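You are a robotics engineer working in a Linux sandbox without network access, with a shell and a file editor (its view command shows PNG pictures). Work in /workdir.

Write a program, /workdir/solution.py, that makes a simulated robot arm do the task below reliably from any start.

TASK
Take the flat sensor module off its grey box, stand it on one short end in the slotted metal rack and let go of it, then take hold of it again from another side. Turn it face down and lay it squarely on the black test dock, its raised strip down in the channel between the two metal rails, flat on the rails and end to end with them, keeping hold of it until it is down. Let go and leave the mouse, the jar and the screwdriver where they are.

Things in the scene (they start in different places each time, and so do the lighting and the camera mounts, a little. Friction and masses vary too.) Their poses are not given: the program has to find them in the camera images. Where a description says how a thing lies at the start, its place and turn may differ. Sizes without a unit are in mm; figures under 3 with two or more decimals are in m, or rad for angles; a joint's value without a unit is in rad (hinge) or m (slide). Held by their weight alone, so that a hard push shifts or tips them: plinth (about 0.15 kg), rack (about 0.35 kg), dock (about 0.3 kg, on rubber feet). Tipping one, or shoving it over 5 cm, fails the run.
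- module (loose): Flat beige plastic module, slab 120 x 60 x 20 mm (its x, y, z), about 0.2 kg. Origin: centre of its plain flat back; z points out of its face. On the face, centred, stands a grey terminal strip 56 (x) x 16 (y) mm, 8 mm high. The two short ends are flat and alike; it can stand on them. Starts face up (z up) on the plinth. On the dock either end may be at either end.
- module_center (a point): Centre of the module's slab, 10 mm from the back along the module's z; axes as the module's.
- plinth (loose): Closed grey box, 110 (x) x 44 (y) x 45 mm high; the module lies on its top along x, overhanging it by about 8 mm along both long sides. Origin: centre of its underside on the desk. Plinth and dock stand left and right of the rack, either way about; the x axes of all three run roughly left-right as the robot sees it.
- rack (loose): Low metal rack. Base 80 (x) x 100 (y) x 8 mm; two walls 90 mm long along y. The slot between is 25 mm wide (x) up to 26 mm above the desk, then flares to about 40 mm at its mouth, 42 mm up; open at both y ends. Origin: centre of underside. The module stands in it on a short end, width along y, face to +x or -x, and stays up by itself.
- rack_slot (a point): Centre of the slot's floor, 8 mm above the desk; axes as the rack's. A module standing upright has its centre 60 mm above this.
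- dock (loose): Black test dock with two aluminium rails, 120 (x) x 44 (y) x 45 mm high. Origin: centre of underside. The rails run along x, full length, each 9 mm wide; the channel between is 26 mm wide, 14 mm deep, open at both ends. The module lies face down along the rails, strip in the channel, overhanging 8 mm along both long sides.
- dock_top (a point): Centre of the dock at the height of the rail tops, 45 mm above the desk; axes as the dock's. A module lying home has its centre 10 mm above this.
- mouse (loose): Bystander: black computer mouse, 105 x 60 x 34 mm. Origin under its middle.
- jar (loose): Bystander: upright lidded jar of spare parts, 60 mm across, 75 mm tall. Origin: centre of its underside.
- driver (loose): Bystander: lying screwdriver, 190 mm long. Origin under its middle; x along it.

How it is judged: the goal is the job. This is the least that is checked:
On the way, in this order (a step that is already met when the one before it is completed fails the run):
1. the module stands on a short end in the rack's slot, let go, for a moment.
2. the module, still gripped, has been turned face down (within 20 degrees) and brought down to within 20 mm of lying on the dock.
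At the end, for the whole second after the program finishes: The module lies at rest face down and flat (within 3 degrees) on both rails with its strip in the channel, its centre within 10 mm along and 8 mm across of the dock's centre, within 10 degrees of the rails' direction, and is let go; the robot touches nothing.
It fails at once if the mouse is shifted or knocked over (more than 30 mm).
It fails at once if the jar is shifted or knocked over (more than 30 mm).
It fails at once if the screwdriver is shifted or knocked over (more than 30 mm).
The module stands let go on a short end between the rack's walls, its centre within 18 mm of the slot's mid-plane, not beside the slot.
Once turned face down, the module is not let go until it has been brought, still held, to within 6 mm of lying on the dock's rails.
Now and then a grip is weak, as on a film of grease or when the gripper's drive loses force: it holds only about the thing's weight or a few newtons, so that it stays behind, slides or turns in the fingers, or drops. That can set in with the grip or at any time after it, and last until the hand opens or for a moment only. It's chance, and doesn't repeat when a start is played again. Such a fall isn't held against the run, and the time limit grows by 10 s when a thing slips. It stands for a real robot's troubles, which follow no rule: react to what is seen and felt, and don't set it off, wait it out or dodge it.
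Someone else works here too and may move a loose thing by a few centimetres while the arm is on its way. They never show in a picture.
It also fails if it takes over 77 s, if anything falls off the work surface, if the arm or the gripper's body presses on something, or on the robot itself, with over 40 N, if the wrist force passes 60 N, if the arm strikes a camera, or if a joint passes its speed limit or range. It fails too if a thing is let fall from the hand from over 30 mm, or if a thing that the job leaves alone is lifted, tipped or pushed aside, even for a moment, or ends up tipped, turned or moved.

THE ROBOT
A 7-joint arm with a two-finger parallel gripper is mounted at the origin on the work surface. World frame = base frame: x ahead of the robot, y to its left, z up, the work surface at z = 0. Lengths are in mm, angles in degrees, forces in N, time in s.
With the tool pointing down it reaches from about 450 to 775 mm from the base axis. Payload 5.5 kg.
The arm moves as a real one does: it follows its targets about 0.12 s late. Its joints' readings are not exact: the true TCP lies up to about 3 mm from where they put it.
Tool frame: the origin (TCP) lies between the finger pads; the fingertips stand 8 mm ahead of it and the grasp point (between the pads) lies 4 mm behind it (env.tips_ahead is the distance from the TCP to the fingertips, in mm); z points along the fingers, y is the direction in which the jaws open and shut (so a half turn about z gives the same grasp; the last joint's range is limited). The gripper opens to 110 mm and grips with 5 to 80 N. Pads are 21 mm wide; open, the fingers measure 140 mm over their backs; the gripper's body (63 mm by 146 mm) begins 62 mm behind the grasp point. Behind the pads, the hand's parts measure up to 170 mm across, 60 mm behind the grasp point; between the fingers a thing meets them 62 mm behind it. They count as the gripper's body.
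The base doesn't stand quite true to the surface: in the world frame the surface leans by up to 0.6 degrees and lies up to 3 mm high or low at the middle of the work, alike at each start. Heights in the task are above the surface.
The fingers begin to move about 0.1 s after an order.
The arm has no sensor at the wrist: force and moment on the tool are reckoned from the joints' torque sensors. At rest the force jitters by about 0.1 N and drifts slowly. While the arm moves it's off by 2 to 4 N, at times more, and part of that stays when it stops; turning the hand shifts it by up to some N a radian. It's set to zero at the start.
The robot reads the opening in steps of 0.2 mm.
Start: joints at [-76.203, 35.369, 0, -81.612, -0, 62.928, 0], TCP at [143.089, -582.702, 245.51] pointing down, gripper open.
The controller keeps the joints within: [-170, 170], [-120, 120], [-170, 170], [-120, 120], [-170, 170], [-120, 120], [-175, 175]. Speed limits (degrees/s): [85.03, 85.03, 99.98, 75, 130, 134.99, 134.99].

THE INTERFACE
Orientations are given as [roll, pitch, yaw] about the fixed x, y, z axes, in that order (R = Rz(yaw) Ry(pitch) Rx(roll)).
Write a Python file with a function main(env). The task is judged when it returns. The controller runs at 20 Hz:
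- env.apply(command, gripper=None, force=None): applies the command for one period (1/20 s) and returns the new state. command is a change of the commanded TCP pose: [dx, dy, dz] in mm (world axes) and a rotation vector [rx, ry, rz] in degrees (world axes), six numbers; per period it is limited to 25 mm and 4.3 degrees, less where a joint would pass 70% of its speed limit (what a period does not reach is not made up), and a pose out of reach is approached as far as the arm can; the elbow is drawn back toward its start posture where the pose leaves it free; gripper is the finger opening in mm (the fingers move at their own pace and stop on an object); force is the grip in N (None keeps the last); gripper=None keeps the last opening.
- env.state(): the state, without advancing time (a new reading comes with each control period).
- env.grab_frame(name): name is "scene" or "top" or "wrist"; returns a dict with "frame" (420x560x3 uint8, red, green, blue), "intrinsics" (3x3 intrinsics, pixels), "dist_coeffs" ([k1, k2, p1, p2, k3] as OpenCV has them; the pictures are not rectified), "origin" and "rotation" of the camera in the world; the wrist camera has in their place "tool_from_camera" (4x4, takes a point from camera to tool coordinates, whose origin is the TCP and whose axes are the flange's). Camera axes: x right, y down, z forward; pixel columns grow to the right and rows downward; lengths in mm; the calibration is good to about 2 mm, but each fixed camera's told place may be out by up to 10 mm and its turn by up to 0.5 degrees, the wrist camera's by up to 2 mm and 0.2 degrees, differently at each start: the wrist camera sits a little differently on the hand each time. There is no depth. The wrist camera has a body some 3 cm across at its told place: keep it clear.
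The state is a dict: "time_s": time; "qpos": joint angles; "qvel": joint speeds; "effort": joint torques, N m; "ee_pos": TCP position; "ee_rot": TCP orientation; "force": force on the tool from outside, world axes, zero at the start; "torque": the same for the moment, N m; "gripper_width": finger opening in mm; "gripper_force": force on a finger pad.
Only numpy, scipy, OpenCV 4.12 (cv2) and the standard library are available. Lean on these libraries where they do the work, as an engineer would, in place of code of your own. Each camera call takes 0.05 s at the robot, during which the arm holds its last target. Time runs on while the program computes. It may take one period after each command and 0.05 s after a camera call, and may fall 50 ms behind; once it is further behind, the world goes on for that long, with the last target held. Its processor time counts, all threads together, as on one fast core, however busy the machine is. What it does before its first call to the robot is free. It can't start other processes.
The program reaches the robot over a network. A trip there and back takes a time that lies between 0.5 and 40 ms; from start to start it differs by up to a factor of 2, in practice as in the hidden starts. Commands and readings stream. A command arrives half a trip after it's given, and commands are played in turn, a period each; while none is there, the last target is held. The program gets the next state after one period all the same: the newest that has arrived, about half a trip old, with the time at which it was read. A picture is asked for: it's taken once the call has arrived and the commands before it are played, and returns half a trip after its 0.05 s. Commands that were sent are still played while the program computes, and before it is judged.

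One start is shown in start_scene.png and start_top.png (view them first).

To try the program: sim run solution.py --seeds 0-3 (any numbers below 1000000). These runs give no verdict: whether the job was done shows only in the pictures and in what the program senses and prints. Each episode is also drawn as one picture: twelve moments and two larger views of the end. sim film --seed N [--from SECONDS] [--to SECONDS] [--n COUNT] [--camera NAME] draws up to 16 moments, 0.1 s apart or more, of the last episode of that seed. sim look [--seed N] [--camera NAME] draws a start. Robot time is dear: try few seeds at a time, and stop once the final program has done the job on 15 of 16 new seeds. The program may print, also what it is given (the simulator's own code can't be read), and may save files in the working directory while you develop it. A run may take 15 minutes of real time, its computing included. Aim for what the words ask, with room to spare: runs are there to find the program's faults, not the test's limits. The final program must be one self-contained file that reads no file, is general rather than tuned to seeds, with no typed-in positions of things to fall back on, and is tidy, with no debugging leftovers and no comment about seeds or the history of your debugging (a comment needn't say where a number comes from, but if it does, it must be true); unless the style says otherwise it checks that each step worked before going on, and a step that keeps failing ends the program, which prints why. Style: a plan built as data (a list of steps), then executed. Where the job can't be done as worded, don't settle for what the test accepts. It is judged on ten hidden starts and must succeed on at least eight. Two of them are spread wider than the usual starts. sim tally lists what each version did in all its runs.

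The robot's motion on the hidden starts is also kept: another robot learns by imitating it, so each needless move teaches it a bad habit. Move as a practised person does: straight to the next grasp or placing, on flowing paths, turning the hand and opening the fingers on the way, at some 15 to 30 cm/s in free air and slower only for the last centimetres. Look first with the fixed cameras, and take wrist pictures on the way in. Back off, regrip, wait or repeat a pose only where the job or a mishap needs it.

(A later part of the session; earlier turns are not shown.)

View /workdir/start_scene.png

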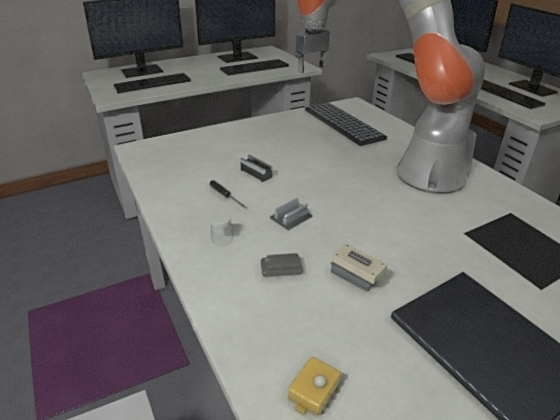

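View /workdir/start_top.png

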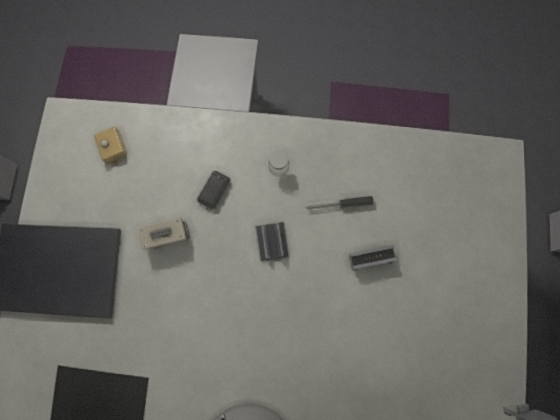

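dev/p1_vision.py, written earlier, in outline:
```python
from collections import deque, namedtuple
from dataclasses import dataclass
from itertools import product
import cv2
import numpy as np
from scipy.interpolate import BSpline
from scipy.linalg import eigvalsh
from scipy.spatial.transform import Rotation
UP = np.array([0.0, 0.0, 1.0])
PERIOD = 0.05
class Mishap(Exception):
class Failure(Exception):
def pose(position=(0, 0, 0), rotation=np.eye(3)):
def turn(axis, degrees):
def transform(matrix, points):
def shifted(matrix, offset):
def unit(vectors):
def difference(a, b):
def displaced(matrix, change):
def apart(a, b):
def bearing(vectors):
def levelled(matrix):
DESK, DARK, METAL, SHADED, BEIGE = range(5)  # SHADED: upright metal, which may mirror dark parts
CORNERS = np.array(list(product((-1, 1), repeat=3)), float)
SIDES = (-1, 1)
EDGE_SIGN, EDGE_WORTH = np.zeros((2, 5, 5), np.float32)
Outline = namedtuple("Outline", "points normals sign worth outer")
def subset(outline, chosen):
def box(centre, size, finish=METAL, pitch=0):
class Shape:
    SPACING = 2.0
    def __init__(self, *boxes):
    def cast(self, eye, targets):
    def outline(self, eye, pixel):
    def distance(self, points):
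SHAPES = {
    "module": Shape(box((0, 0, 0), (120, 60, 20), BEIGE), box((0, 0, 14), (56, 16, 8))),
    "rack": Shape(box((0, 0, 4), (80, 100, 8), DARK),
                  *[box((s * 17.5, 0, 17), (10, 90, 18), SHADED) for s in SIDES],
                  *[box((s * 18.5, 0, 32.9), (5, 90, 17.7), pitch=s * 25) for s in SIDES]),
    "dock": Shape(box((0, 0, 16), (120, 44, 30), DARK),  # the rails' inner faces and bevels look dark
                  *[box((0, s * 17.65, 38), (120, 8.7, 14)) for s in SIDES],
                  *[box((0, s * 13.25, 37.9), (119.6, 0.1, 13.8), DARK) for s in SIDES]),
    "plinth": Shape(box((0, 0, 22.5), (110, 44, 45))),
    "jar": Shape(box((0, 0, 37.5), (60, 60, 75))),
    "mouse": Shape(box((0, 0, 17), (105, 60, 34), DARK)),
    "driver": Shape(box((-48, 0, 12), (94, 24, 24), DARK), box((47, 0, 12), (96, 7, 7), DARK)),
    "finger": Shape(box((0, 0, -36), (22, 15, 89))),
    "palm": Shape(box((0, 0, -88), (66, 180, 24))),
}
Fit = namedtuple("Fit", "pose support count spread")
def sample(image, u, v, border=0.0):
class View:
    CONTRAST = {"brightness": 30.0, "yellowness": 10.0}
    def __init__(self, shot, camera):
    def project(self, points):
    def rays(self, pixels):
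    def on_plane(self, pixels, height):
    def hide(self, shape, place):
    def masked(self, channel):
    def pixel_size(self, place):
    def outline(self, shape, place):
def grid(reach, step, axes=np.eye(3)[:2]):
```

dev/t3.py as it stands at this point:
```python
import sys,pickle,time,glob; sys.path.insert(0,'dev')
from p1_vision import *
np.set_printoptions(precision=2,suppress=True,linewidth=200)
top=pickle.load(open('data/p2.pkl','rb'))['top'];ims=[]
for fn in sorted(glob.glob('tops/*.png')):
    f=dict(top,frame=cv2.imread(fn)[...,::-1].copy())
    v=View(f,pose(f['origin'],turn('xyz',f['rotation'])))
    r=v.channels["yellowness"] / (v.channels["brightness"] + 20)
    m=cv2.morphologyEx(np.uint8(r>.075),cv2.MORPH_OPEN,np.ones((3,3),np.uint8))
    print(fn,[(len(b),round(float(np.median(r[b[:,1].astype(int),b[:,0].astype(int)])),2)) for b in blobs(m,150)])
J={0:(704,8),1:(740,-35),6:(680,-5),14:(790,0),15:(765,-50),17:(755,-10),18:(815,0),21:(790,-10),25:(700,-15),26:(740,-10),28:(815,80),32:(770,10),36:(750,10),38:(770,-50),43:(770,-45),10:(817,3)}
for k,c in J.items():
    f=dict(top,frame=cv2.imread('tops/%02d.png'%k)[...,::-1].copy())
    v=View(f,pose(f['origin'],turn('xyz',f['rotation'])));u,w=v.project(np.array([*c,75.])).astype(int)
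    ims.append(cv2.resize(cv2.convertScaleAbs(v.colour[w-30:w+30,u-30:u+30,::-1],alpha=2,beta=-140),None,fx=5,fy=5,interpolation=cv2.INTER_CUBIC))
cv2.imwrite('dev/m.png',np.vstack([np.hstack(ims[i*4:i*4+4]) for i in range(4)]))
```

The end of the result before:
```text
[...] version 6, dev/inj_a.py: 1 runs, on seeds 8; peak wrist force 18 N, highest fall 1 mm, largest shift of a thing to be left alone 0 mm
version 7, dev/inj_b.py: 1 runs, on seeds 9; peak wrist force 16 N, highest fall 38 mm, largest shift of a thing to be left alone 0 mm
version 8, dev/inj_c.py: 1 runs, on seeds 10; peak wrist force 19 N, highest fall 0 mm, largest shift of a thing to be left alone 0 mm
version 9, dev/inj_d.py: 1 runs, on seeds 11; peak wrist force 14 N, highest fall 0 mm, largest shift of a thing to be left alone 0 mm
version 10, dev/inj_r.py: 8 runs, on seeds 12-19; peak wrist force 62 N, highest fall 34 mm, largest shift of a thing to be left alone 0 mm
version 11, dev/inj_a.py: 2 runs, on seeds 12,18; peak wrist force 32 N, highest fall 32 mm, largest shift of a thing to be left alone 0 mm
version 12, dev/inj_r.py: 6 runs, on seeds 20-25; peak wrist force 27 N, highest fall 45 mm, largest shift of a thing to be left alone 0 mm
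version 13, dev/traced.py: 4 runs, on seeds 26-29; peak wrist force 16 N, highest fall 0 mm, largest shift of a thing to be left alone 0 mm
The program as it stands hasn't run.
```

```bash
cd /workdir && ls tops | wc -l; ls; sim look --seed 48 --camera top; ls -t *.png | head -3; python3 -c "
import cv2
im=cv2.imread('tops/26.png');cv2.imwrite('dev/m.png',cv2.resize(im[100:330,110:450],None,fx=3,fy=3,interpolation=cv2.INTER_CUBIC))"
```

View /workdir/dev/m.png

```text
48
data
dev
pics
solution.py
start_scene.png
start_top.png
tops
picture: /workdir/pics/look_68.png
start_scene.png
start_top.png
```

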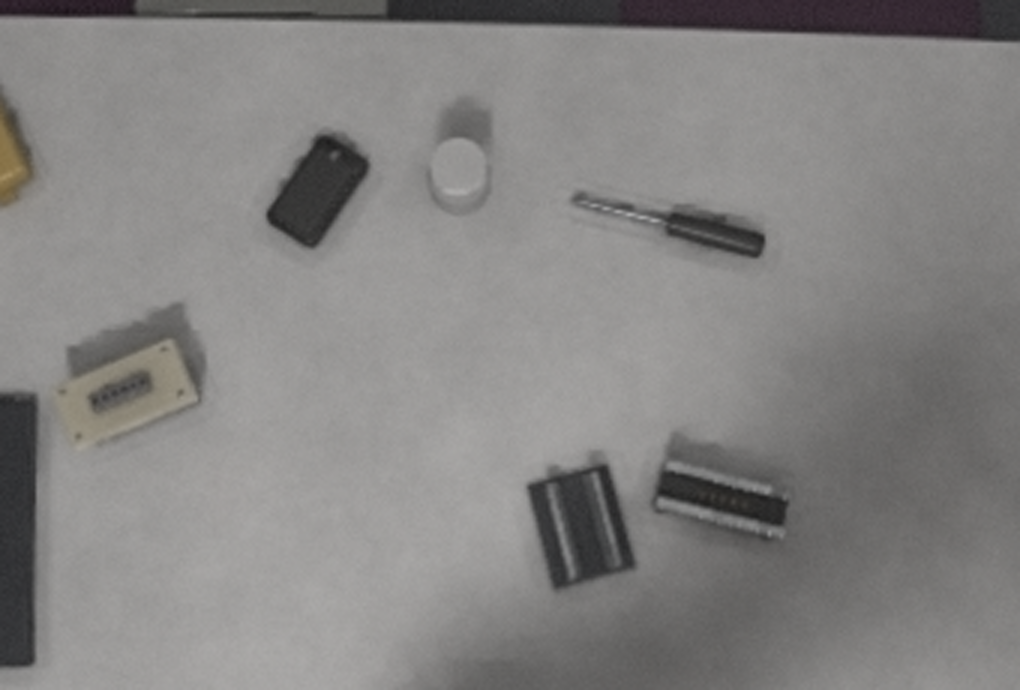

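```bash
cd /workdir && python3 -c "
import cv2;print(cv2.imread('pics/look_68.png').shape, cv2.imread('tops/26.png').shape)"; time (for s in $(seq 48 167); do f=$(sim look --seed $s --camera top | sed 's/picture: //'); cp $f tops/$(printf %02d $s).png; done); ls tops | wc -l
```

```text
(420, 560, 3) (420, 560, 3)
168

real	2m26.644s
user	0m3.966s
sys	0m1.359s
```

```bash
cd /workdir && cat > dev/t3.py <<'E'
import sys,pickle,time,glob; sys.path.insert(0,'dev')
import p1_vision as V
from p1_vision import *
np.set_printoptions(precision=2,suppress=True,linewidth=200)
top=pickle.load(open('data/p2.pkl','rb'))['top']
for s in range(168):
    f=dict(top,frame=cv2.imread('tops/%02d.png'%s)[...,::-1].copy())
    view=View(f,pose(f['origin'],turn('xyz',f['rotation'])))
    light = view.channels["brightness"]
    desk = cv2.morphologyEx(light, cv2.MORPH_CLOSE, np.ones((45, 45), np.uint8))
    dark = cv2.morphologyEx(np.uint8(light < 0.62 * desk), cv2.MORPH_CLOSE, np.ones((5, 5), np.uint8))
    out=[]
    for name,turns in (("dock",range(-70,71,5)),("rack",range(-40,41,5))):
        shape=SHAPES[name];found=[]
        for pixels in blobs(dark,120):
            spots = view.on_plane(pixels, 20)
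            centre, extent = spots.mean(0) - 20 * UP, np.ptp(spots, axis=0).max()
            if not in_front(centre) or extent > 330: continue
            shifts = grid(np.clip(extent - 100, 16, 70), 4)
            score, place = search(view, shape, pose(centre, turn("z", 90)), shifts, turns, points=50)[0]
            around = view.project(transform(place, CORNERS * (shape.halves[0] + 25) * (1, 1, 0)))
            level = sample(light, around[:, :1], around[:, 1:])
            fit=refine([view], shape, place, (5, 5, 0.01, 0.01, 0.01, 5))
            found.append((score,level.min()/(level.max()+1),fit.support,extent,*place[:2,3]))
        found.sort(key=lambda f:-f[0])
        out.append(name+' '+' '.join('[%.2f %.2f %.2f e%3.0f %3.0f %4.0f]'%f for f in found[:2]))
    print(s,*out)
E
OMP_NUM_THREADS=1 python3 dev/t3.py
```

```text
0 dock [0.89 0.64 0.92 e134 648 -121] [0.57 0.96 0.28 e 99 746 -173] rack [0.89 0.88 0.85 e109 559    1] [0.46 0.93 0.27 e112 724  166]
1 dock [0.79 0.97 0.58 e128 408  278] [0.49 0.75 0.28 e101 722 -224] rack [0.76 0.97 0.64 e 99 512  -46] [0.51 0.94 0.42 e107 693  170]
2 dock [0.78 0.91 0.75 e126 552 -220] [0.51 0.54 0.24 e329 288  429] rack [0.94 0.95 0.92 e 98 542   88] [0.35 0.94 0.37 e103 719  195]
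3 dock [0.80 0.85 0.64 e140 589  243] [0.43 0.91 0.27 e 80 700 -242] rack [0.94 0.92 0.93 e104 579   17] [0.47 0.94 0.34 e119 803  107]
4 dock [0.79 0.76 0.60 e123 553 -344] [0.44 0.68 0.27 e 92 669 -248] rack [0.91 0.78 0.96 e106 539  -45] [0.44 0.89 0.39 e108 803  141]
5 dock [0.79 0.90 0.85 e137 567  208] [0.45 0.96 0.25 e104 780 -215] rack [0.92 0.92 0.82 e 99 569  -73] [0.41 0.94 0.43 e104 778  140]
6 dock [0.91 0.78 0.91 e117 640 -149] [0.46 0.73 0.42 e114 442   32] rack [0.78 0.63 0.78 e114 434   36] [0.46 0.66 0.32 e115 752  157]
7 dock [0.88 0.96 0.84 e125 664  285] [0.51 0.93 0.46 e117 503   63] rack [0.92 0.94 0.92 e117 499   67] [0.51 0.91 0.33 e119 739  124]
8 dock [0.82 0.87 0.86 e134 535 -305] [0.43 0.91 0.28 e108 674 -240] rack [0.93 0.82 0.95 e111 550   48] [0.44 0.66 0.39 e107 761  173]
9 dock [0.80 0.91 0.77 e137 490  200] [0.61 0.93 0.39 e110 611 -112] rack [0.93 0.91 0.81 e110 603 -108] [0.46 0.90 0.34 e105 709  170]
10 dock [0.83 0.92 0.80 e126 615 -210] [0.48 0.90 0.32 e120 726 -224] rack [0.79 0.96 0.84 e101 567    2] [0.48 0.93 0.32 e109 749  124]
11 dock [0.81 0.72 0.71 e120 415 -338] [0.46 0.93 0.28 e 95 759 -248] rack [0.85 0.72 0.77 e 95 447  -86] [0.42 0.80 0.38 e107 704  122]
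12 dock [0.86 0.80 0.94 e131 422  316] [0.65 0.94 0.39 e111 553 -121] rack [0.94 0.91 0.93 e111 545 -113] [0.42 0.96 0.40 e108 794  136]
13 dock [0.82 0.92 0.75 e130 531  166] [0.51 0.92 0.47 e109 658  -45] rack [0.91 0.92 0.89 e109 650  -41] [0.45 0.87 0.32 e108 728  156]
14 dock [0.74 0.88 0.76 e122 508  171] [0.50 0.90 0.30 e 83 711 -216] rack [0.78 0.70 0.59 e107 654   75] [0.33 0.93 0.35 e113 787  196]
15 dock [0.86 0.94 0.78 e133 470 -363] [0.49 0.95 0.28 e109 762 -260] rack [0.80 0.93 0.57 e 99 579   -6] [0.38 0.93 0.31 e106 737  184]
16 dock [0.79 0.94 0.88 e132 510  137] [0.62 0.95 0.36 e110 661   52] rack [0.94 0.94 0.93 e110 677   56] [0.38 0.92 0.35 e101 766  178]
17 dock [0.74 0.95 0.76 e125 433 -246] [0.56 0.95 0.40 e110 537  -36] rack [0.85 0.94 0.78 e110 533  -32] [0.43 0.92 0.27 e107 793   73]
18 dock [0.78 0.96 0.85 e203 622  151] [0.46 0.67 0.28 e 97 753 -233] rack [0.79 0.67 0.83 e107 575 -122] [0.47 0.58 0.32 e203 754  139]
19 dock [0.73 0.93 0.81 e121 497  197] [0.49 0.88 0.28 e134 666 -187] rack [0.93 0.92 0.86 e 99 592   52] [0.31 0.69 0.30 e115 738  151]
20 dock [0.74 0.88 0.82 e130 441  320] [0.45 0.96 0.24 e100 722 -218] rack [0.92 0.76 0.88 e109 561  -50] [0.46 0.92 0.35 e111 722  160]
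21 dock [0.84 0.88 0.75 e125 408 -283] [0.47 0.83 0.43 e106 497  238] rack [0.59 0.93 0.52 e112 478   20] [0.40 0.81 0.34 e108 675  222]
22 dock [0.82 0.92 0.82 e132 586  255] [0.46 0.93 0.28 e115 493    1] rack [0.82 0.93 0.70 e115 505    5] [0.46 0.92 0.28 e117 782  156]
23 dock [0.86 0.93 0.58 e122 465 -118] [0.46 0.95 0.26 e114 602  -23] rack [0.84 0.94 0.66 e114 622  -27] [0.44 0.94 0.32 e114 761  152]
24 dock [0.79 0.92 0.87 e137 583  220] [0.53 0.88 0.28 e107 489  -66] rack [0.93 0.92 0.74 e107 509  -62] [0.35 0.95 0.27 e106 752  149]
25 dock [0.84 0.82 0.87 e134 553 -260] [0.46 0.92 0.21 e 90 745 -220] rack [0.85 0.92 0.68 e103 634  -95] [0.45 0.94 0.31 e116 802  146]
26 dock [0.74 0.32 0.87 e116 481 -228] [0.49 0.92 0.25 e 98 723 -222] rack [0.82 0.72 0.83 e106 462  -98] [0.48 0.94 0.29 e112 792  150]
27 dock [0.81 0.94 0.58 e120 564  169] [0.49 0.85 0.32 e 95 744 -215] rack [0.75 0.92 0.73 e110 652  -75] [0.39 0.94 0.33 e118 751  192]
28 dock [0.87 0.76 0.90 e142 487 -369] [0.47 0.89 0.31 e121 727 -212] rack [0.95 0.93 0.85 e110 669  -34] [0.47 0.95 0.33 e118 704  171]
29 dock [0.80 0.79 0.73 e125 515 -237] [0.50 0.92 0.29 e112 619   85] rack [0.89 0.91 0.87 e112 619   85] [0.46 0.90 0.26 e116 762  152]
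30 dock [0.84 0.89 0.86 e140 566 -193] [0.50 0.92 0.32 e108 440 -110] rack [0.84 0.92 0.82 e108 452 -102] [0.41 0.96 0.43 e110 775  185]
31 dock [0.76 0.81 0.75 e124 584  266] [0.49 0.81 0.31 e 92 726 -147] rack [0.89 0.82 0.90 e106 538  -58] [0.47 0.82 0.34 e107 686  114]
32 dock [0.90 0.97 0.87 e142 576  308] [0.48 0.96 0.25 e 97 801 -251] rack [0.98 0.95 0.86 e101 546  -67] [0.47 0.91 0.37 e104 754  119]
33 dock [0.87 0.96 0.89 e129 597  305] [0.56 0.84 0.56 e112 659   17] rack [0.91 0.92 0.90 e112 651   21] [0.50 0.94 0.30 e111 788  152]
34 dock [0.80 0.89 0.68 e127 397 -201] [0.37 0.96 0.37 e107 724  176] rack [0.88 0.91 0.67 e103 524   26] [0.40 0.94 0.30 e107 736  180]
35 dock [0.81 0.99 0.93 e119 525  254] [0.41 0.76 0.37 e113 569  -82] rack [0.80 0.77 0.88 e113 581  -82] [0.45 0.95 0.23 e108 735  136]
36 dock [0.76 0.93 0.75 e124 463 -315] [0.38 0.92 0.16 e101 471  -21] rack [0.70 0.92 0.65 e101 467  -21] [0.45 0.83 0.26 e118 712  154]
37 dock [0.85 0.93 0.85 e148 596  249] [0.41 0.92 0.30 e104 558  -18] rack [0.96 0.94 0.93 e104 574  -22] [0.49 0.97 0.37 e104 762  151]
38 dock [0.85 0.91 0.78 e137 583 -343] [0.48 0.67 0.32 e 58 423  215] rack [0.87 0.80 0.80 e106 640  -62] [0.41 0.97 0.25 e119 793  102]
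39 dock [0.81 0.88 0.63 e124 629  291] [0.63 0.92 0.36 e112 374 -191] rack [0.86 0.98 0.93 e106 564   82] [0.42 0.86 0.35 e111 721  203]
40 dock [0.85 0.92 0.87 e140 485  196] [0.44 0.95 0.20 e104 715  136] rack [0.85 0.93 0.75 e 97 484  -20] [0.48 0.95 0.27 e104 727  140]
41 dock [0.86 0.91 0.92 e121 620 -181] [0.46 0.89 0.26 e101 455  279] rack [0.85 0.89 0.54 e103 532  -44] [0.36 0.93 0.29 e116 711  217]
42 dock [0.82 0.89 0.73 e126 472 -268] [0.41 0.92 0.22 e 93 719 -180] rack [0.82 0.91 0.86 e102 527  -50] [0.24 0.94 0.24 e115 768  189]
43 dock [0.76 0.89 0.88 e127 488 -276] [0.51 0.89 0.43 e104 586  198] rack [0.87 0.96 0.84 e108 530   11] [0.45 0.95 0.29 e115 756  149]
44 dock [0.84 0.90 0.71 e130 595 -203] [0.49 0.91 0.27 e112 419  146] rack [0.92 0.93 0.95 e112 623  121] [0.41 0.93 0.34 e112 777  212]
45 dock [0.85 0.76 0.94 e129 553 -322] [0.44 0.95 0.17 e111 815  148] rack [0.90 0.96 0.92 e104 496  118] [0.44 0.95 0.30 e111 815  164]
46 dock [0.84 0.78 0.90 e128 576 -364] [0.45 0.90 0.30 e 93 710 -213] rack [0.87 0.69 0.86 e109 543  -56] [0.47 0.62 0.36 e114 723  146]
47 dock [0.82 0.87 0.86 e128 470 -252] [0.41 0.97 0.26 e104 762 -185] rack [0.88 0.65 0.87 e105 607  113] [0.41 0.89 0.23 e120 752  149]
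48 dock [0.81 0.86 0.79 e132 445 -280] [0.49 0.70 0.30 e 85 748 -192] rack [0.91 0.94 0.86 e101 547  -24] [0.39 0.91 0.27 e111 808  114]
49 dock [0.81 0.78 0.86 e125 507 -120] [0.54 0.63 0.34 e111 460   24] rack [0.85 0.62 0.93 e111 464   24] [0.40 0.94 0.36 e117 785  148]
50 dock [0.83 0.93 0.87 e143 515 -300] [0.53 0.94 0.27 e111 721 -222] rack [0.93 0.91 0.82 e105 514    8] [0.53 0.98 0.39 e112 762  173]
51 dock [0.75 0.91 0.91 e138 509  143] [0.56 0.95 0.31 e 89 653 -243] rack [0.90 0.91 0.92 e109 653   26] [0.41 0.80 0.44 e102 697  146]
52 dock [0.73 0.93 0.87 e128 521  293] [0.57 0.91 0.24 e109 556  -42] rack [0.95 0.60 0.66 e109 572  -42] [0.43 0.96 0.47 e108 717  191]
53 dock [0.76 0.94 0.87 e127 514  275] [0.47 0.90 0.24 e105 785 -183] rack [0.94 0.95 0.87 e101 622   -6] [0.39 0.93 0.35 e112 758  197]
54 dock [0.75 0.93 0.76 e120 442  208] [0.45 0.91 0.27 e 80 733 -208] rack [0.71 0.73 0.73 e110 514    3] [0.43 0.94 0.23 e107 783  133]
55 dock [0.81 0.92 0.67 e135 510  270] [0.56 0.88 0.54 e111 636   -5] rack [0.89 0.95 0.92 e111 632   -1] [0.46 0.94 0.38 e106 734  192]
56 dock [0.93 0.88 0.83 e128 602 -310] [0.48 0.93 0.28 e102 785 -235] rack [0.81 0.95 0.68 e109 558  -27] [0.45 0.90 0.35 e156 783  158]
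57 dock [0.80 0.92 0.88 e133 441 -197] [0.59 0.84 0.37 e110 548 -130] rack [0.90 0.96 0.91 e110 560 -130] [0.49 0.94 0.37 e109 745  152]
58 dock [0.82 0.95 0.87 e122 480  290] [0.47 0.89 0.27 e101 473    2] rack [0.83 0.94 0.74 e101 485   -2] [0.47 0.94 0.44 e102 791  106]
59 dock [0.78 0.94 0.80 e129 491  203] [0.43 0.93 0.26 e119 605   59] rack [0.94 0.78 0.89 e119 621   55] [0.38 0.90 0.29 e115 686  176]
60 dock [0.85 0.88 0.74 e124 651  239] [0.45 0.94 0.23 e106 778 -202] rack [0.89 0.91 0.95 e 95 547  129] [0.40 0.83 0.34 e110 789  207]
61 dock [0.78 0.96 0.68 e124 506  302] [0.53 0.94 0.36 e 98 406 -212] rack [0.82 0.93 0.80 e101 467   22] [0.56 0.91 0.44 e119 716  147]
62 dock [0.89 0.96 0.66 e211 637  170] [0.48 0.81 0.55 e106 480   76] rack [0.85 0.70 0.92 e106 472   84] [0.46 0.66 0.42 e211 757  186]
63 dock [0.79 0.89 0.84 e137 592  291] [0.45 0.82 0.46 e113 529  110] rack [0.80 0.95 0.90 e113 537  110] [0.36 0.86 0.27 e121 696  165]
64 dock [0.87 0.81 0.87 e138 639  158] [0.49 0.95 0.29 e133 742 -240] rack [0.89 0.95 0.87 e108 463   98] [0.43 0.64 0.36 e110 765  174]
65 dock [0.85 0.81 0.92 e128 532  146] [0.51 0.75 0.34 e109 617  -10] rack [0.95 0.90 0.81 e109 609  -14] [0.42 0.94 0.36 e113 788  158]
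66 dock [0.81 0.97 0.87 e124 496  280] [0.56 0.92 0.37 e113 653   80] rack [0.95 0.94 0.92 e113 665   80] [0.44 0.94 0.29 e112 768  188]
67 dock [0.81 0.93 0.92 e132 465  157] [0.52 0.95 0.30 e104 473  -57] rack [0.89 0.96 0.66 e104 481  -53] [0.49 0.94 0.43 e102 694  129]
68 dock [0.83 0.94 0.85 e138 537 -264] [0.50 0.84 0.27 e 88 645 -269] rack [0.84 0.94 0.55 e102 442  -34] [0.37 0.96 0.34 e107 784  139]
69 dock [0.80 0.85 0.85 e135 455 -243] [0.55 0.94 0.48 e107 585   91] rack [0.94 0.93 0.83 e107 577   91] [0.39 0.91 0.32 e108 761  191]
70 dock [0.91 0.93 0.92 e129 591 -315] [0.58 0.97 0.35 e109 538  -85] rack [0.94 0.97 0.81 e109 550  -89] [0.38 0.95 0.32 e106 776  104]
71 dock [0.74 0.93 0.80 e118 596 -389] [0.58 0.96 0.44 e105 391  263] rack [0.86 0.90 0.96 e100 610   92] [0.40 0.95 0.35 e105 790  132]
72 dock [0.79 0.79 0.77 e128 513  287] [0.48 0.92 0.25 e 95 653 -241] rack [0.79 0.94 0.84 e104 572   23] [0.39 0.91 0.33 e115 747  172]
73 dock [0.76 0.78 0.62 e123 441  197] [0.50 0.93 0.25 e163 738 -244] rack [0.86 0.80 0.91 e107 637   38] [0.49 0.93 0.40 e110 711  190]
74 dock [0.84 0.79 0.86 e140 591  337] [0.49 0.95 0.38 e 92 490 -157] rack [0.80 0.93 0.88 e101 513   81] [0.41 0.95 0.22 e113 777  135]
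75 dock [0.89 0.67 0.78 e123 667 -172] [0.57 0.97 0.28 e114 743 -220] rack [0.73 0.94 0.62 e111 473  -30] [0.37 0.91 0.30 e118 703  141]
76 dock [0.90 0.87 0.85 e132 392 -242] [0.53 0.99 0.31 e104 736 -188] rack [0.94 0.65 0.92 e107 483 -112] [0.39 0.96 0.20 e114 742  222]
77 dock [0.82 0.92 0.81 e131 555  273] [0.56 0.93 0.48 e110 525   27] rack [0.90 0.96 0.95 e110 517   35] [0.41 0.87 0.17 e239 389  388]
78 dock [0.84 0.87 0.87 e140 561  272] [0.49 0.96 0.26 e106 772 -226] rack [0.88 0.84 0.62 e104 646  -56] [0.43 0.87 0.29 e113 765  137]
79 dock [0.82 0.82 0.87 e127 609  297] [0.43 0.90 0.45 e112 501   35] rack [0.76 0.94 0.88 e112 497   39] [0.33 0.94 0.32 e115 756  156]
80 dock [0.84 0.80 0.69 e127 659  219] [0.53 0.95 0.34 e105 757 -229] rack [0.75 0.93 0.82 e102 452   68] [0.48 0.99 0.33 e119 810  131]
81 dock [0.86 0.79 0.86 e119 636  134] [0.52 0.84 0.31 e 87 767 -164] rack [0.71 0.75 0.84 e 95 460  -70] [0.37 0.66 0.31 e109 765  133]
82 dock [0.82 0.92 0.85 e132 603  284] [0.48 0.93 0.44 e115 425 -196] rack [0.84 0.91 0.91 e111 461   75] [0.38 0.92 0.28 e113 720  155]
83 dock [0.88 0.88 0.88 e129 556 -401] [0.48 0.95 0.23 e 96 710 -241] rack [0.85 0.95 0.78 e105 514  -83] [0.46 0.93 0.28 e109 770  175]
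84 dock [0.84 0.91 0.86 e130 461 -191] [0.48 0.86 0.23 e 76 527  253] rack [0.90 0.97 0.59 e104 731   21] [0.37 0.94 0.29 e107 776  171]
85 dock [0.91 0.73 0.94 e125 402  315] [0.49 0.92 0.33 e111 548   -7] rack [0.72 0.94 0.67 e111 540   -3] [0.36 0.95 0.28 e114 725  179]
86 dock [0.81 0.91 0.82 e122 378 -307] [0.49 0.93 0.25 e 89 701 -225] rack [0.73 0.94 0.75 e102 619  -36] [0.42 0.96 0.34 e107 725  142]
87 dock [0.80 0.92 0.94 e140 491  173] [0.49 0.91 0.43 e111 557  -61] rack [0.95 0.93 0.89 e111 549  -57] [0.49 0.87 0.29 e111 742  135]
88 dock [0.81 0.54 0.72 e127 510  330] [0.51 0.89 0.41 e102 471 -287] rack [0.91 0.92 0.90 e105 538 -103] [0.41 0.92 0.32 e119 805  183]
89 dock [0.85 0.91 0.85 e145 454  243] [0.50 0.97 0.28 e108 580  -92] rack [0.95 0.95 0.81 e108 592  -88] [0.38 0.93 0.35 e112 697  151]
90 dock [0.81 0.88 0.82 e122 624 -289] [0.43 0.81 0.28 e 87 763 -238] rack [0.65 0.79 0.82 e 95 457 -101] [0.41 0.95 0.34 e103 712  198]
91 dock [0.84 0.57 0.80 e131 594 -183] [0.51 0.92 0.24 e110 491  -73] rack [0.95 0.73 0.67 e110 495  -73] [0.51 0.97 0.40 e179 746  149]
92 dock [0.80 0.70 0.88 e129 480  183] [0.42 0.97 0.20 e 99 706 -190] rack [0.87 0.75 0.83 e101 600   62] [0.42 0.89 0.30 e117 731  168]
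93 dock [0.88 0.83 0.89 e133 646  139] [0.50 0.64 0.43 e112 509   99] rack [0.81 0.97 0.97 e112 501  107] [0.44 0.93 0.32 e112 774  142]
94 dock [0.89 0.98 0.92 e136 445  304] [0.49 0.94 0.28 e 97 727 -177] rack [0.94 0.92 0.88 e108 615  -52] [0.46 0.96 0.28 e107 723  134]
95 dock [0.86 0.83 0.87 e131 666  331] [0.52 0.98 0.30 e111 752 -245] rack [0.95 0.82 0.90 e112 630 -118] [0.40 0.66 0.29 e109 742  202]
96 dock [0.83 0.92 0.85 e144 530  316] [0.54 0.97 0.38 e103 550   -5] rack [0.88 0.95 0.89 e103 546   -1] [0.35 0.93 0.18 e242 372  408]
97 dock [0.75 0.85 0.85 e123 454 -274] [0.50 0.93 0.29 e 97 780 -162] rack [0.87 0.93 0.93 e103 609   70] [0.44 0.95 0.27 e109 784  172]
98 dock [0.77 0.94 0.78 e124 470  175] [0.62 0.96 0.33 e106 382 -354] rack [0.85 0.93 0.52 e101 560  -22] [0.43 0.94 0.32 e107 773  137]
99 dock [0.91 0.96 0.74 e134 557  327] [0.48 0.95 0.21 e122 719 -168] rack [0.88 0.92 0.88 e105 533  105] [0.43 0.93 0.30 e107 765  198]
100 dock [0.84 0.86 0.85 e121 663 -203] [0.46 0.67 0.30 e 93 743 -200] rack [0.82 0.94 0.68 e103 619    4] [0.38 0.95 0.33 e105 743  198]
101 dock [0.72 0.96 0.85 e129 588  121] [0.52 0.73 0.31 e101 473  -82] rack [0.90 0.87 0.77 e101 465  -94] [0.40 0.95 0.28 e111 742  168]
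102 dock [0.84 0.87 0.82 e138 617 -305] [0.44 0.97 0.23 e174 721 -210] rack [0.93 0.93 0.54 e103 541   20] [0.34 0.95 0.36 e110 701  189]
103 dock [0.82 0.95 0.88 e131 437  155] [0.50 0.95 0.37 e 84 747 -208] rack [0.84 0.88 0.68 e110 604  -54] [0.47 0.94 0.27 e111 757  235]
104 dock [0.90 0.93 0.98 e138 448 -252] [0.47 0.48 0.24 e107 750 -210] rack [0.86 0.74 0.95 e105 678 -126] [0.36 0.90 0.32 e110 760  218]
105 dock [0.79 0.86 0.84 e129 444 -275] [0.45 0.97 0.22 e132 716 -192] rack [0.80 0.94 0.80 e114 493   29] [0.49 0.93 0.27 e109 741  123]
106 dock [0.85 0.92 0.68 e136 666  141] [0.60 0.93 0.33 e110 458    9] rack [0.80 0.92 0.73 e110 446    5] [0.47 0.86 0.32 e109 858   85]
107 dock [0.73 0.80 0.72 e124 514 -348] [0.53 0.72 0.27 e 87 715 -195] rack [0.83 0.74 0.67 e112 636  -91] [0.49 0.94 0.35 e114 732  162]
108 dock [0.80 0.93 0.86 e122 568 -197] [0.46 0.92 0.22 e110 450  -65] rack [0.76 0.91 0.64 e110 450  -61] [0.50 0.92 0.34 e120 735  126]
109 dock [0.86 0.94 0.82 e125 662  234] [0.46 0.93 0.28 e 97 736 -248] rack [0.91 0.80 0.87 e104 688  -27] [0.40 0.93 0.34 e108 786  186]
110 dock [0.86 0.64 0.81 e130 624  332] [0.58 0.91 0.38 e116 405 -233] rack [0.91 0.97 0.92 e111 550   66] [0.42 0.93 0.33 e112 773  168]
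111 dock [0.81 0.69 0.72 e130 452 -310] [0.48 0.92 0.42 e112 579  -93] rack [0.91 0.91 0.91 e112 575  -89] [0.40 0.92 0.41 e106 738  185]
112 dock [0.82 0.75 0.87 e121 428 -202] [0.46 0.98 0.25 e 96 725 -222] rack [0.75 0.93 0.61 e115 710   70] [0.48 0.88 0.31 e121 798  199]
113 dock [0.83 0.77 0.68 e120 508 -304] [0.47 0.79 0.37 e109 474  -55] rack [0.86 0.76 0.93 e109 482  -59] [0.49 0.91 0.34 e112 749   77]
114 dock [0.80 0.76 0.87 e148 461  289] [0.49 0.92 0.28 e 96 728 -260] rack [0.81 0.91 0.86 e104 490   12] [0.34 0.92 0.26 e116 712  176]
115 dock [0.80 0.96 0.82 e121 581  161] [0.48 0.93 0.34 e109 546  160] rack [0.58 0.92 0.59 e103 533    6] [0.49 0.91 0.28 e122 791  207]
116 dock [0.77 0.94 0.92 e126 462 -271] [0.57 0.96 0.31 e112 503   18] rack [0.85 0.95 0.69 e112 499   18] [0.49 0.96 0.26 e105 795  170]
117 dock [0.80 0.94 0.80 e139 569 -391] [0.45 0.86 0.38 e111 604  117] rack [0.78 0.72 0.89 e111 620  117] [0.44 0.92 0.41 e112 747  203]
118 dock [0.79 0.91 0.87 e140 580  151] [0.48 0.94 0.26 e133 769 -240] rack [0.87 0.92 0.88 e103 625  -98] [0.38 0.96 0.31 e109 745  144]
119 dock [0.91 0.76 0.84 e131 572 -389] [0.51 0.77 0.35 e108 609 -141] rack [0.93 0.81 0.83 e108 609 -141] [0.44 0.97 0.40 e111 705   98]
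120 dock [0.83 0.76 0.66 e125 470 -297] [0.49 0.94 0.28 e102 773 -185] rack [0.92 0.74 0.97 e104 492 -112] [0.41 0.93 0.33 e111 729  170]
121 dock [0.82 0.87 0.81 e123 625 -276] [0.49 0.92 0.46 e112 492   95] rack [0.77 0.95 0.89 e112 484   91] [0.44 0.92 0.31 e117 748  177]
122 dock [0.85 0.90 0.79 e122 601 -296] [0.46 0.95 0.38 e106 495  155] rack [0.77 0.93 0.77 e 98 678   59] [0.39 0.85 0.29 e111 897   60]
123 dock [0.83 0.95 0.85 e128 560  116] [0.45 0.91 0.22 e103 531 -187] rack [0.82 0.43 0.64 e105 668   80] [0.42 0.93 0.33 e117 737  200]
124 dock [0.76 0.95 0.89 e130 640  280] [0.51 0.58 0.41 e112 625 -120] rack [0.90 0.81 0.90 e112 641 -116] [0.36 0.95 0.35 e110 770   94]
125 dock [0.78 0.97 0.84 e122 454 -148] [0.45 0.91 0.28 e 96 705 -237] rack [0.77 0.93 0.70 e100 467  104] [0.44 0.96 0.29 e109 754  128]
126 dock [0.83 0.95 0.82 e120 427 -213] [0.47 0.97 0.27 e112 736 -219] rack [0.70 0.92 0.68 e110 589   40] [0.50 0.92 0.31 e114 768  163]
127 dock [0.81 0.96 0.90 e118 476 -151] [0.42 0.95 0.25 e100 718 -229] rack [0.69 0.92 0.56 e111 532   28] [0.47 0.95 0.32 e111 753  161]
128 dock [0.86 0.73 0.90 e120 577  175] [0.40 0.65 0.26 e 93 688 -181] rack [0.96 0.74 0.95 e107 591  -60] [0.48 0.88 0.27 e112 753  169]
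129 dock [0.73 0.85 0.68 e124 613  312] [0.53 0.92 0.25 e124 731 -237] rack [0.87 0.86 0.87 e111 430   41] [0.46 0.89 0.45 e110 705  153]
130 dock [0.88 0.91 0.64 e143 596  234] [0.42 0.92 0.20 e108 739  166] rack [0.98 0.94 0.84 e101 494  -86] [0.46 0.93 0.29 e108 755  170]
131 dock [0.86 0.88 0.76 e128 403 -201] [0.45 0.88 0.26 e100 747 -239] rack [0.83 0.75 0.79 e101 545  -80] [0.48 0.71 0.36 e108 738  135]
132 dock [0.85 0.93 0.89 e133 445  265] [0.55 0.97 0.39 e104 509   17] rack [0.95 0.94 0.94 e104 505   21] [0.44 0.95 0.39 e105 723  145]
133 dock [0.78 0.91 0.63 e130 435 -208] [0.59 0.93 0.45 e112 516  -57] rack [0.81 0.93 0.86 e112 512  -53] [0.40 0.93 0.42 e101 767   66]
134 dock [0.87 0.89 0.90 e127 484  290] [0.68 0.92 0.38 e113 517   42] rack [0.94 0.92 0.88 e113 529   42] [0.43 0.69 0.43 e110 715  161]
135 dock [0.87 0.96 0.82 e134 389 -255] [0.48 0.94 0.36 e128 751 -147] rack [0.94 0.92 0.91 e109 549  -69] [0.36 0.95 0.44 e102 704  115]
136 dock [0.89 0.90 0.94 e158 646 -180] [0.48 0.92 0.40 e110 672   37] rack [0.94 0.96 0.92 e110 672   41] [0.32 0.94 0.21 e116 793  193]
137 dock [0.80 0.94 0.58 e122 438 -327] [0.52 0.96 0.43 e 88 430   92] rack [0.80 0.94 0.77 e104 556 -101] [0.44 0.92 0.44 e114 729  165]
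138 dock [0.76 0.90 0.82 e118 540 -229] [0.50 0.81 0.31 e 83 729 -179] rack [0.84 0.93 0.56 e109 551  -35] [0.30 0.92 0.29 e107 780  213]
139 dock [0.79 0.93 0.66 e120 472 -336] [0.51 0.96 0.32 e115 633 -105] rack [0.84 0.96 0.73 e115 649 -109] [0.46 0.92 0.30 e122 813  148]
140 dock [0.79 0.94 0.84 e123 435 -261] [0.61 0.80 0.28 e115 588  -96] rack [0.90 0.95 0.65 e115 584  -92] [0.51 0.88 0.22 e122 718  163]
141 dock [0.79 0.92 0.87 e143 576  150] [0.54 0.68 0.42 e111 694  -95] rack [0.93 0.69 0.90 e111 690  -91] [0.46 0.96 0.30 e109 752  177]
142 dock [0.79 0.90 0.92 e140 601  135] [0.48 0.87 0.23 e100 767 -238] rack [0.89 0.94 0.76 e107 588  -76] [0.38 0.92 0.20 e108 851  449]
143 dock [0.89 0.94 0.83 e136 632 -277] [0.51 0.92 0.26 e103 758 -227] rack [0.85 0.95 0.73 e106 483   41] [0.29 0.90 0.23 e111 713  126]
144 dock [0.85 0.94 0.86 e124 496  298] [0.46 0.95 0.25 e 94 752 -205] rack [0.80 0.67 0.82 e105 455 -134] [0.41 0.94 0.31 e105 708  199]
145 dock [0.86 0.91 0.92 e129 432 -298] [0.53 0.96 0.32 e 83 726 -226] rack [0.82 0.92 0.76 e109 561 -117] [0.52 0.93 0.39 e102 698  162]
146 dock [0.87 0.94 0.90 e125 537 -361] [0.45 0.90 0.25 e105 440  -23] rack [0.89 0.89 0.70 e105 452  -27] [0.44 0.89 0.32 e114 723  175]
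147 dock [0.82 0.74 0.91 e123 461  226] [0.60 0.74 0.37 e113 517   91] rack [0.92 0.75 0.94 e113 533   91] [0.46 0.95 0.36 e106 768  146]
148 dock [0.84 0.93 0.79 e128 418  247] [0.52 0.93 0.48 e115 449   86] rack [0.85 0.93 0.86 e115 441   86] [0.41 0.93 0.32 e112 702  200]
149 dock [0.80 0.92 0.91 e137 480 -223] [0.62 0.95 0.37 e111 594  -93] rack [0.94 0.94 0.94 e111 610  -93] [0.39 0.96 0.38 e107 766  127]
150 dock [0.88 0.90 0.82 e132 569 -311] [0.59 0.77 0.43 e113 507   24] rack [0.95 0.68 0.83 e113 495   20] [0.42 0.76 0.29 e114 741  219]
151 dock [0.80 0.93 0.57 e128 544  141] [0.41 0.98 0.23 e 76 675 -181] rack [0.89 0.92 0.57 e 97 653  -25] [0.47 0.91 0.32 e105 741  109]
152 dock [0.88 0.93 0.58 e123 423  263] [0.44 0.95 0.26 e 93 752 -239] rack [0.85 0.94 0.78 e109 557  -66] [0.42 0.93 0.28 e120 752  162]
153 dock [0.81 0.77 0.81 e119 467 -201] [0.46 0.96 0.24 e 94 723 -223] rack [0.71 0.77 0.66 e108 471   -1] [0.51 0.57 0.31 e115 768  168]
154 dock [0.77 0.83 0.80 e141 576 -202] [0.53 0.93 0.45 e108 435   66] rack [0.93 0.92 0.88 e108 447   70] [0.48 0.82 0.49 e106 689  168]
155 dock [0.83 0.96 0.89 e126 479 -176] [0.48 0.95 0.46 e115 442    5] rack [0.88 0.94 0.74 e115 438    9] [0.44 0.97 0.28 e111 769  140]
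156 dock [0.80 0.96 0.62 e126 571  239] [0.57 0.91 0.31 e115 395 -173] rack [0.92 0.90 0.50 e106 492  -45] [0.46 0.90 0.32 e104 716  114]
157 dock [0.80 0.97 0.85 e136 516  149] [0.49 0.57 0.17 e239 346  380] rack [0.95 0.92 0.87 e101 550  -98] [0.49 0.91 0.32 e106 739  131]
158 dock [0.88 0.96 0.87 e129 605  198] [0.45 0.68 0.28 e100 698 -178] rack [0.79 0.95 0.71 e 97 519   -8] [0.51 0.94 0.31 e105 767  153]
159 dock [0.79 0.76 0.55 e121 494  225] [0.48 0.92 0.28 e116 420  -79] rack [0.82 0.93 0.63 e116 412  -75] [0.44 0.96 0.42 e113 792  125]
160 dock [0.79 0.91 0.88 e122 509  273] [0.40 0.94 0.37 e105 521   45] rack [0.79 0.92 0.89 e105 533   41] [0.34 0.96 0.30 e113 713  125]
161 dock [0.75 0.94 0.60 e121 482  227] [0.44 0.91 0.33 e111 580   76] rack [0.85 0.92 0.75 e111 596   80] [0.48 0.93 0.32 e120 745  178]
162 dock [0.88 0.92 0.86 e139 542  232] [0.52 0.92 0.32 e115 637 -107] rack [0.92 0.64 0.69 e115 633 -103] [0.42 0.78 0.16 e242 398  387]
163 dock [0.75 0.90 0.80 e122 487 -279] [0.47 0.95 0.24 e116 484  102] rack [0.91 0.88 0.86 e104 649   23] [0.46 0.92 0.33 e113 780  165]
164 dock [0.90 0.94 0.90 e123 601 -268] [0.60 0.92 0.48 e116 606   52] rack [0.87 0.95 0.94 e116 602   56] [0.48 0.94 0.35 e107 771  160]
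165 dock [0.84 0.93 0.86 e126 479 -304] [0.39 0.94 0.24 e 82 690 -282] rack [0.80 0.98 0.76 e101 566 -100] [0.46 0.86 0.29 e108 732  141]
166 dock [0.83 0.94 0.89 e123 568  212] [0.42 0.73 0.28 e107 667 -157] rack [0.98 0.91 0.93 e106 544  -91] [0.42 0.91 0.34 e117 741  216]
167 dock [0.90 0.92 0.92 e138 625 -216] [0.53 0.85 0.27 e110 707 -186] rack [0.93 0.97 0.88 e 98 573  -73] [0.47 0.93 0.35 e110 705  102]
```

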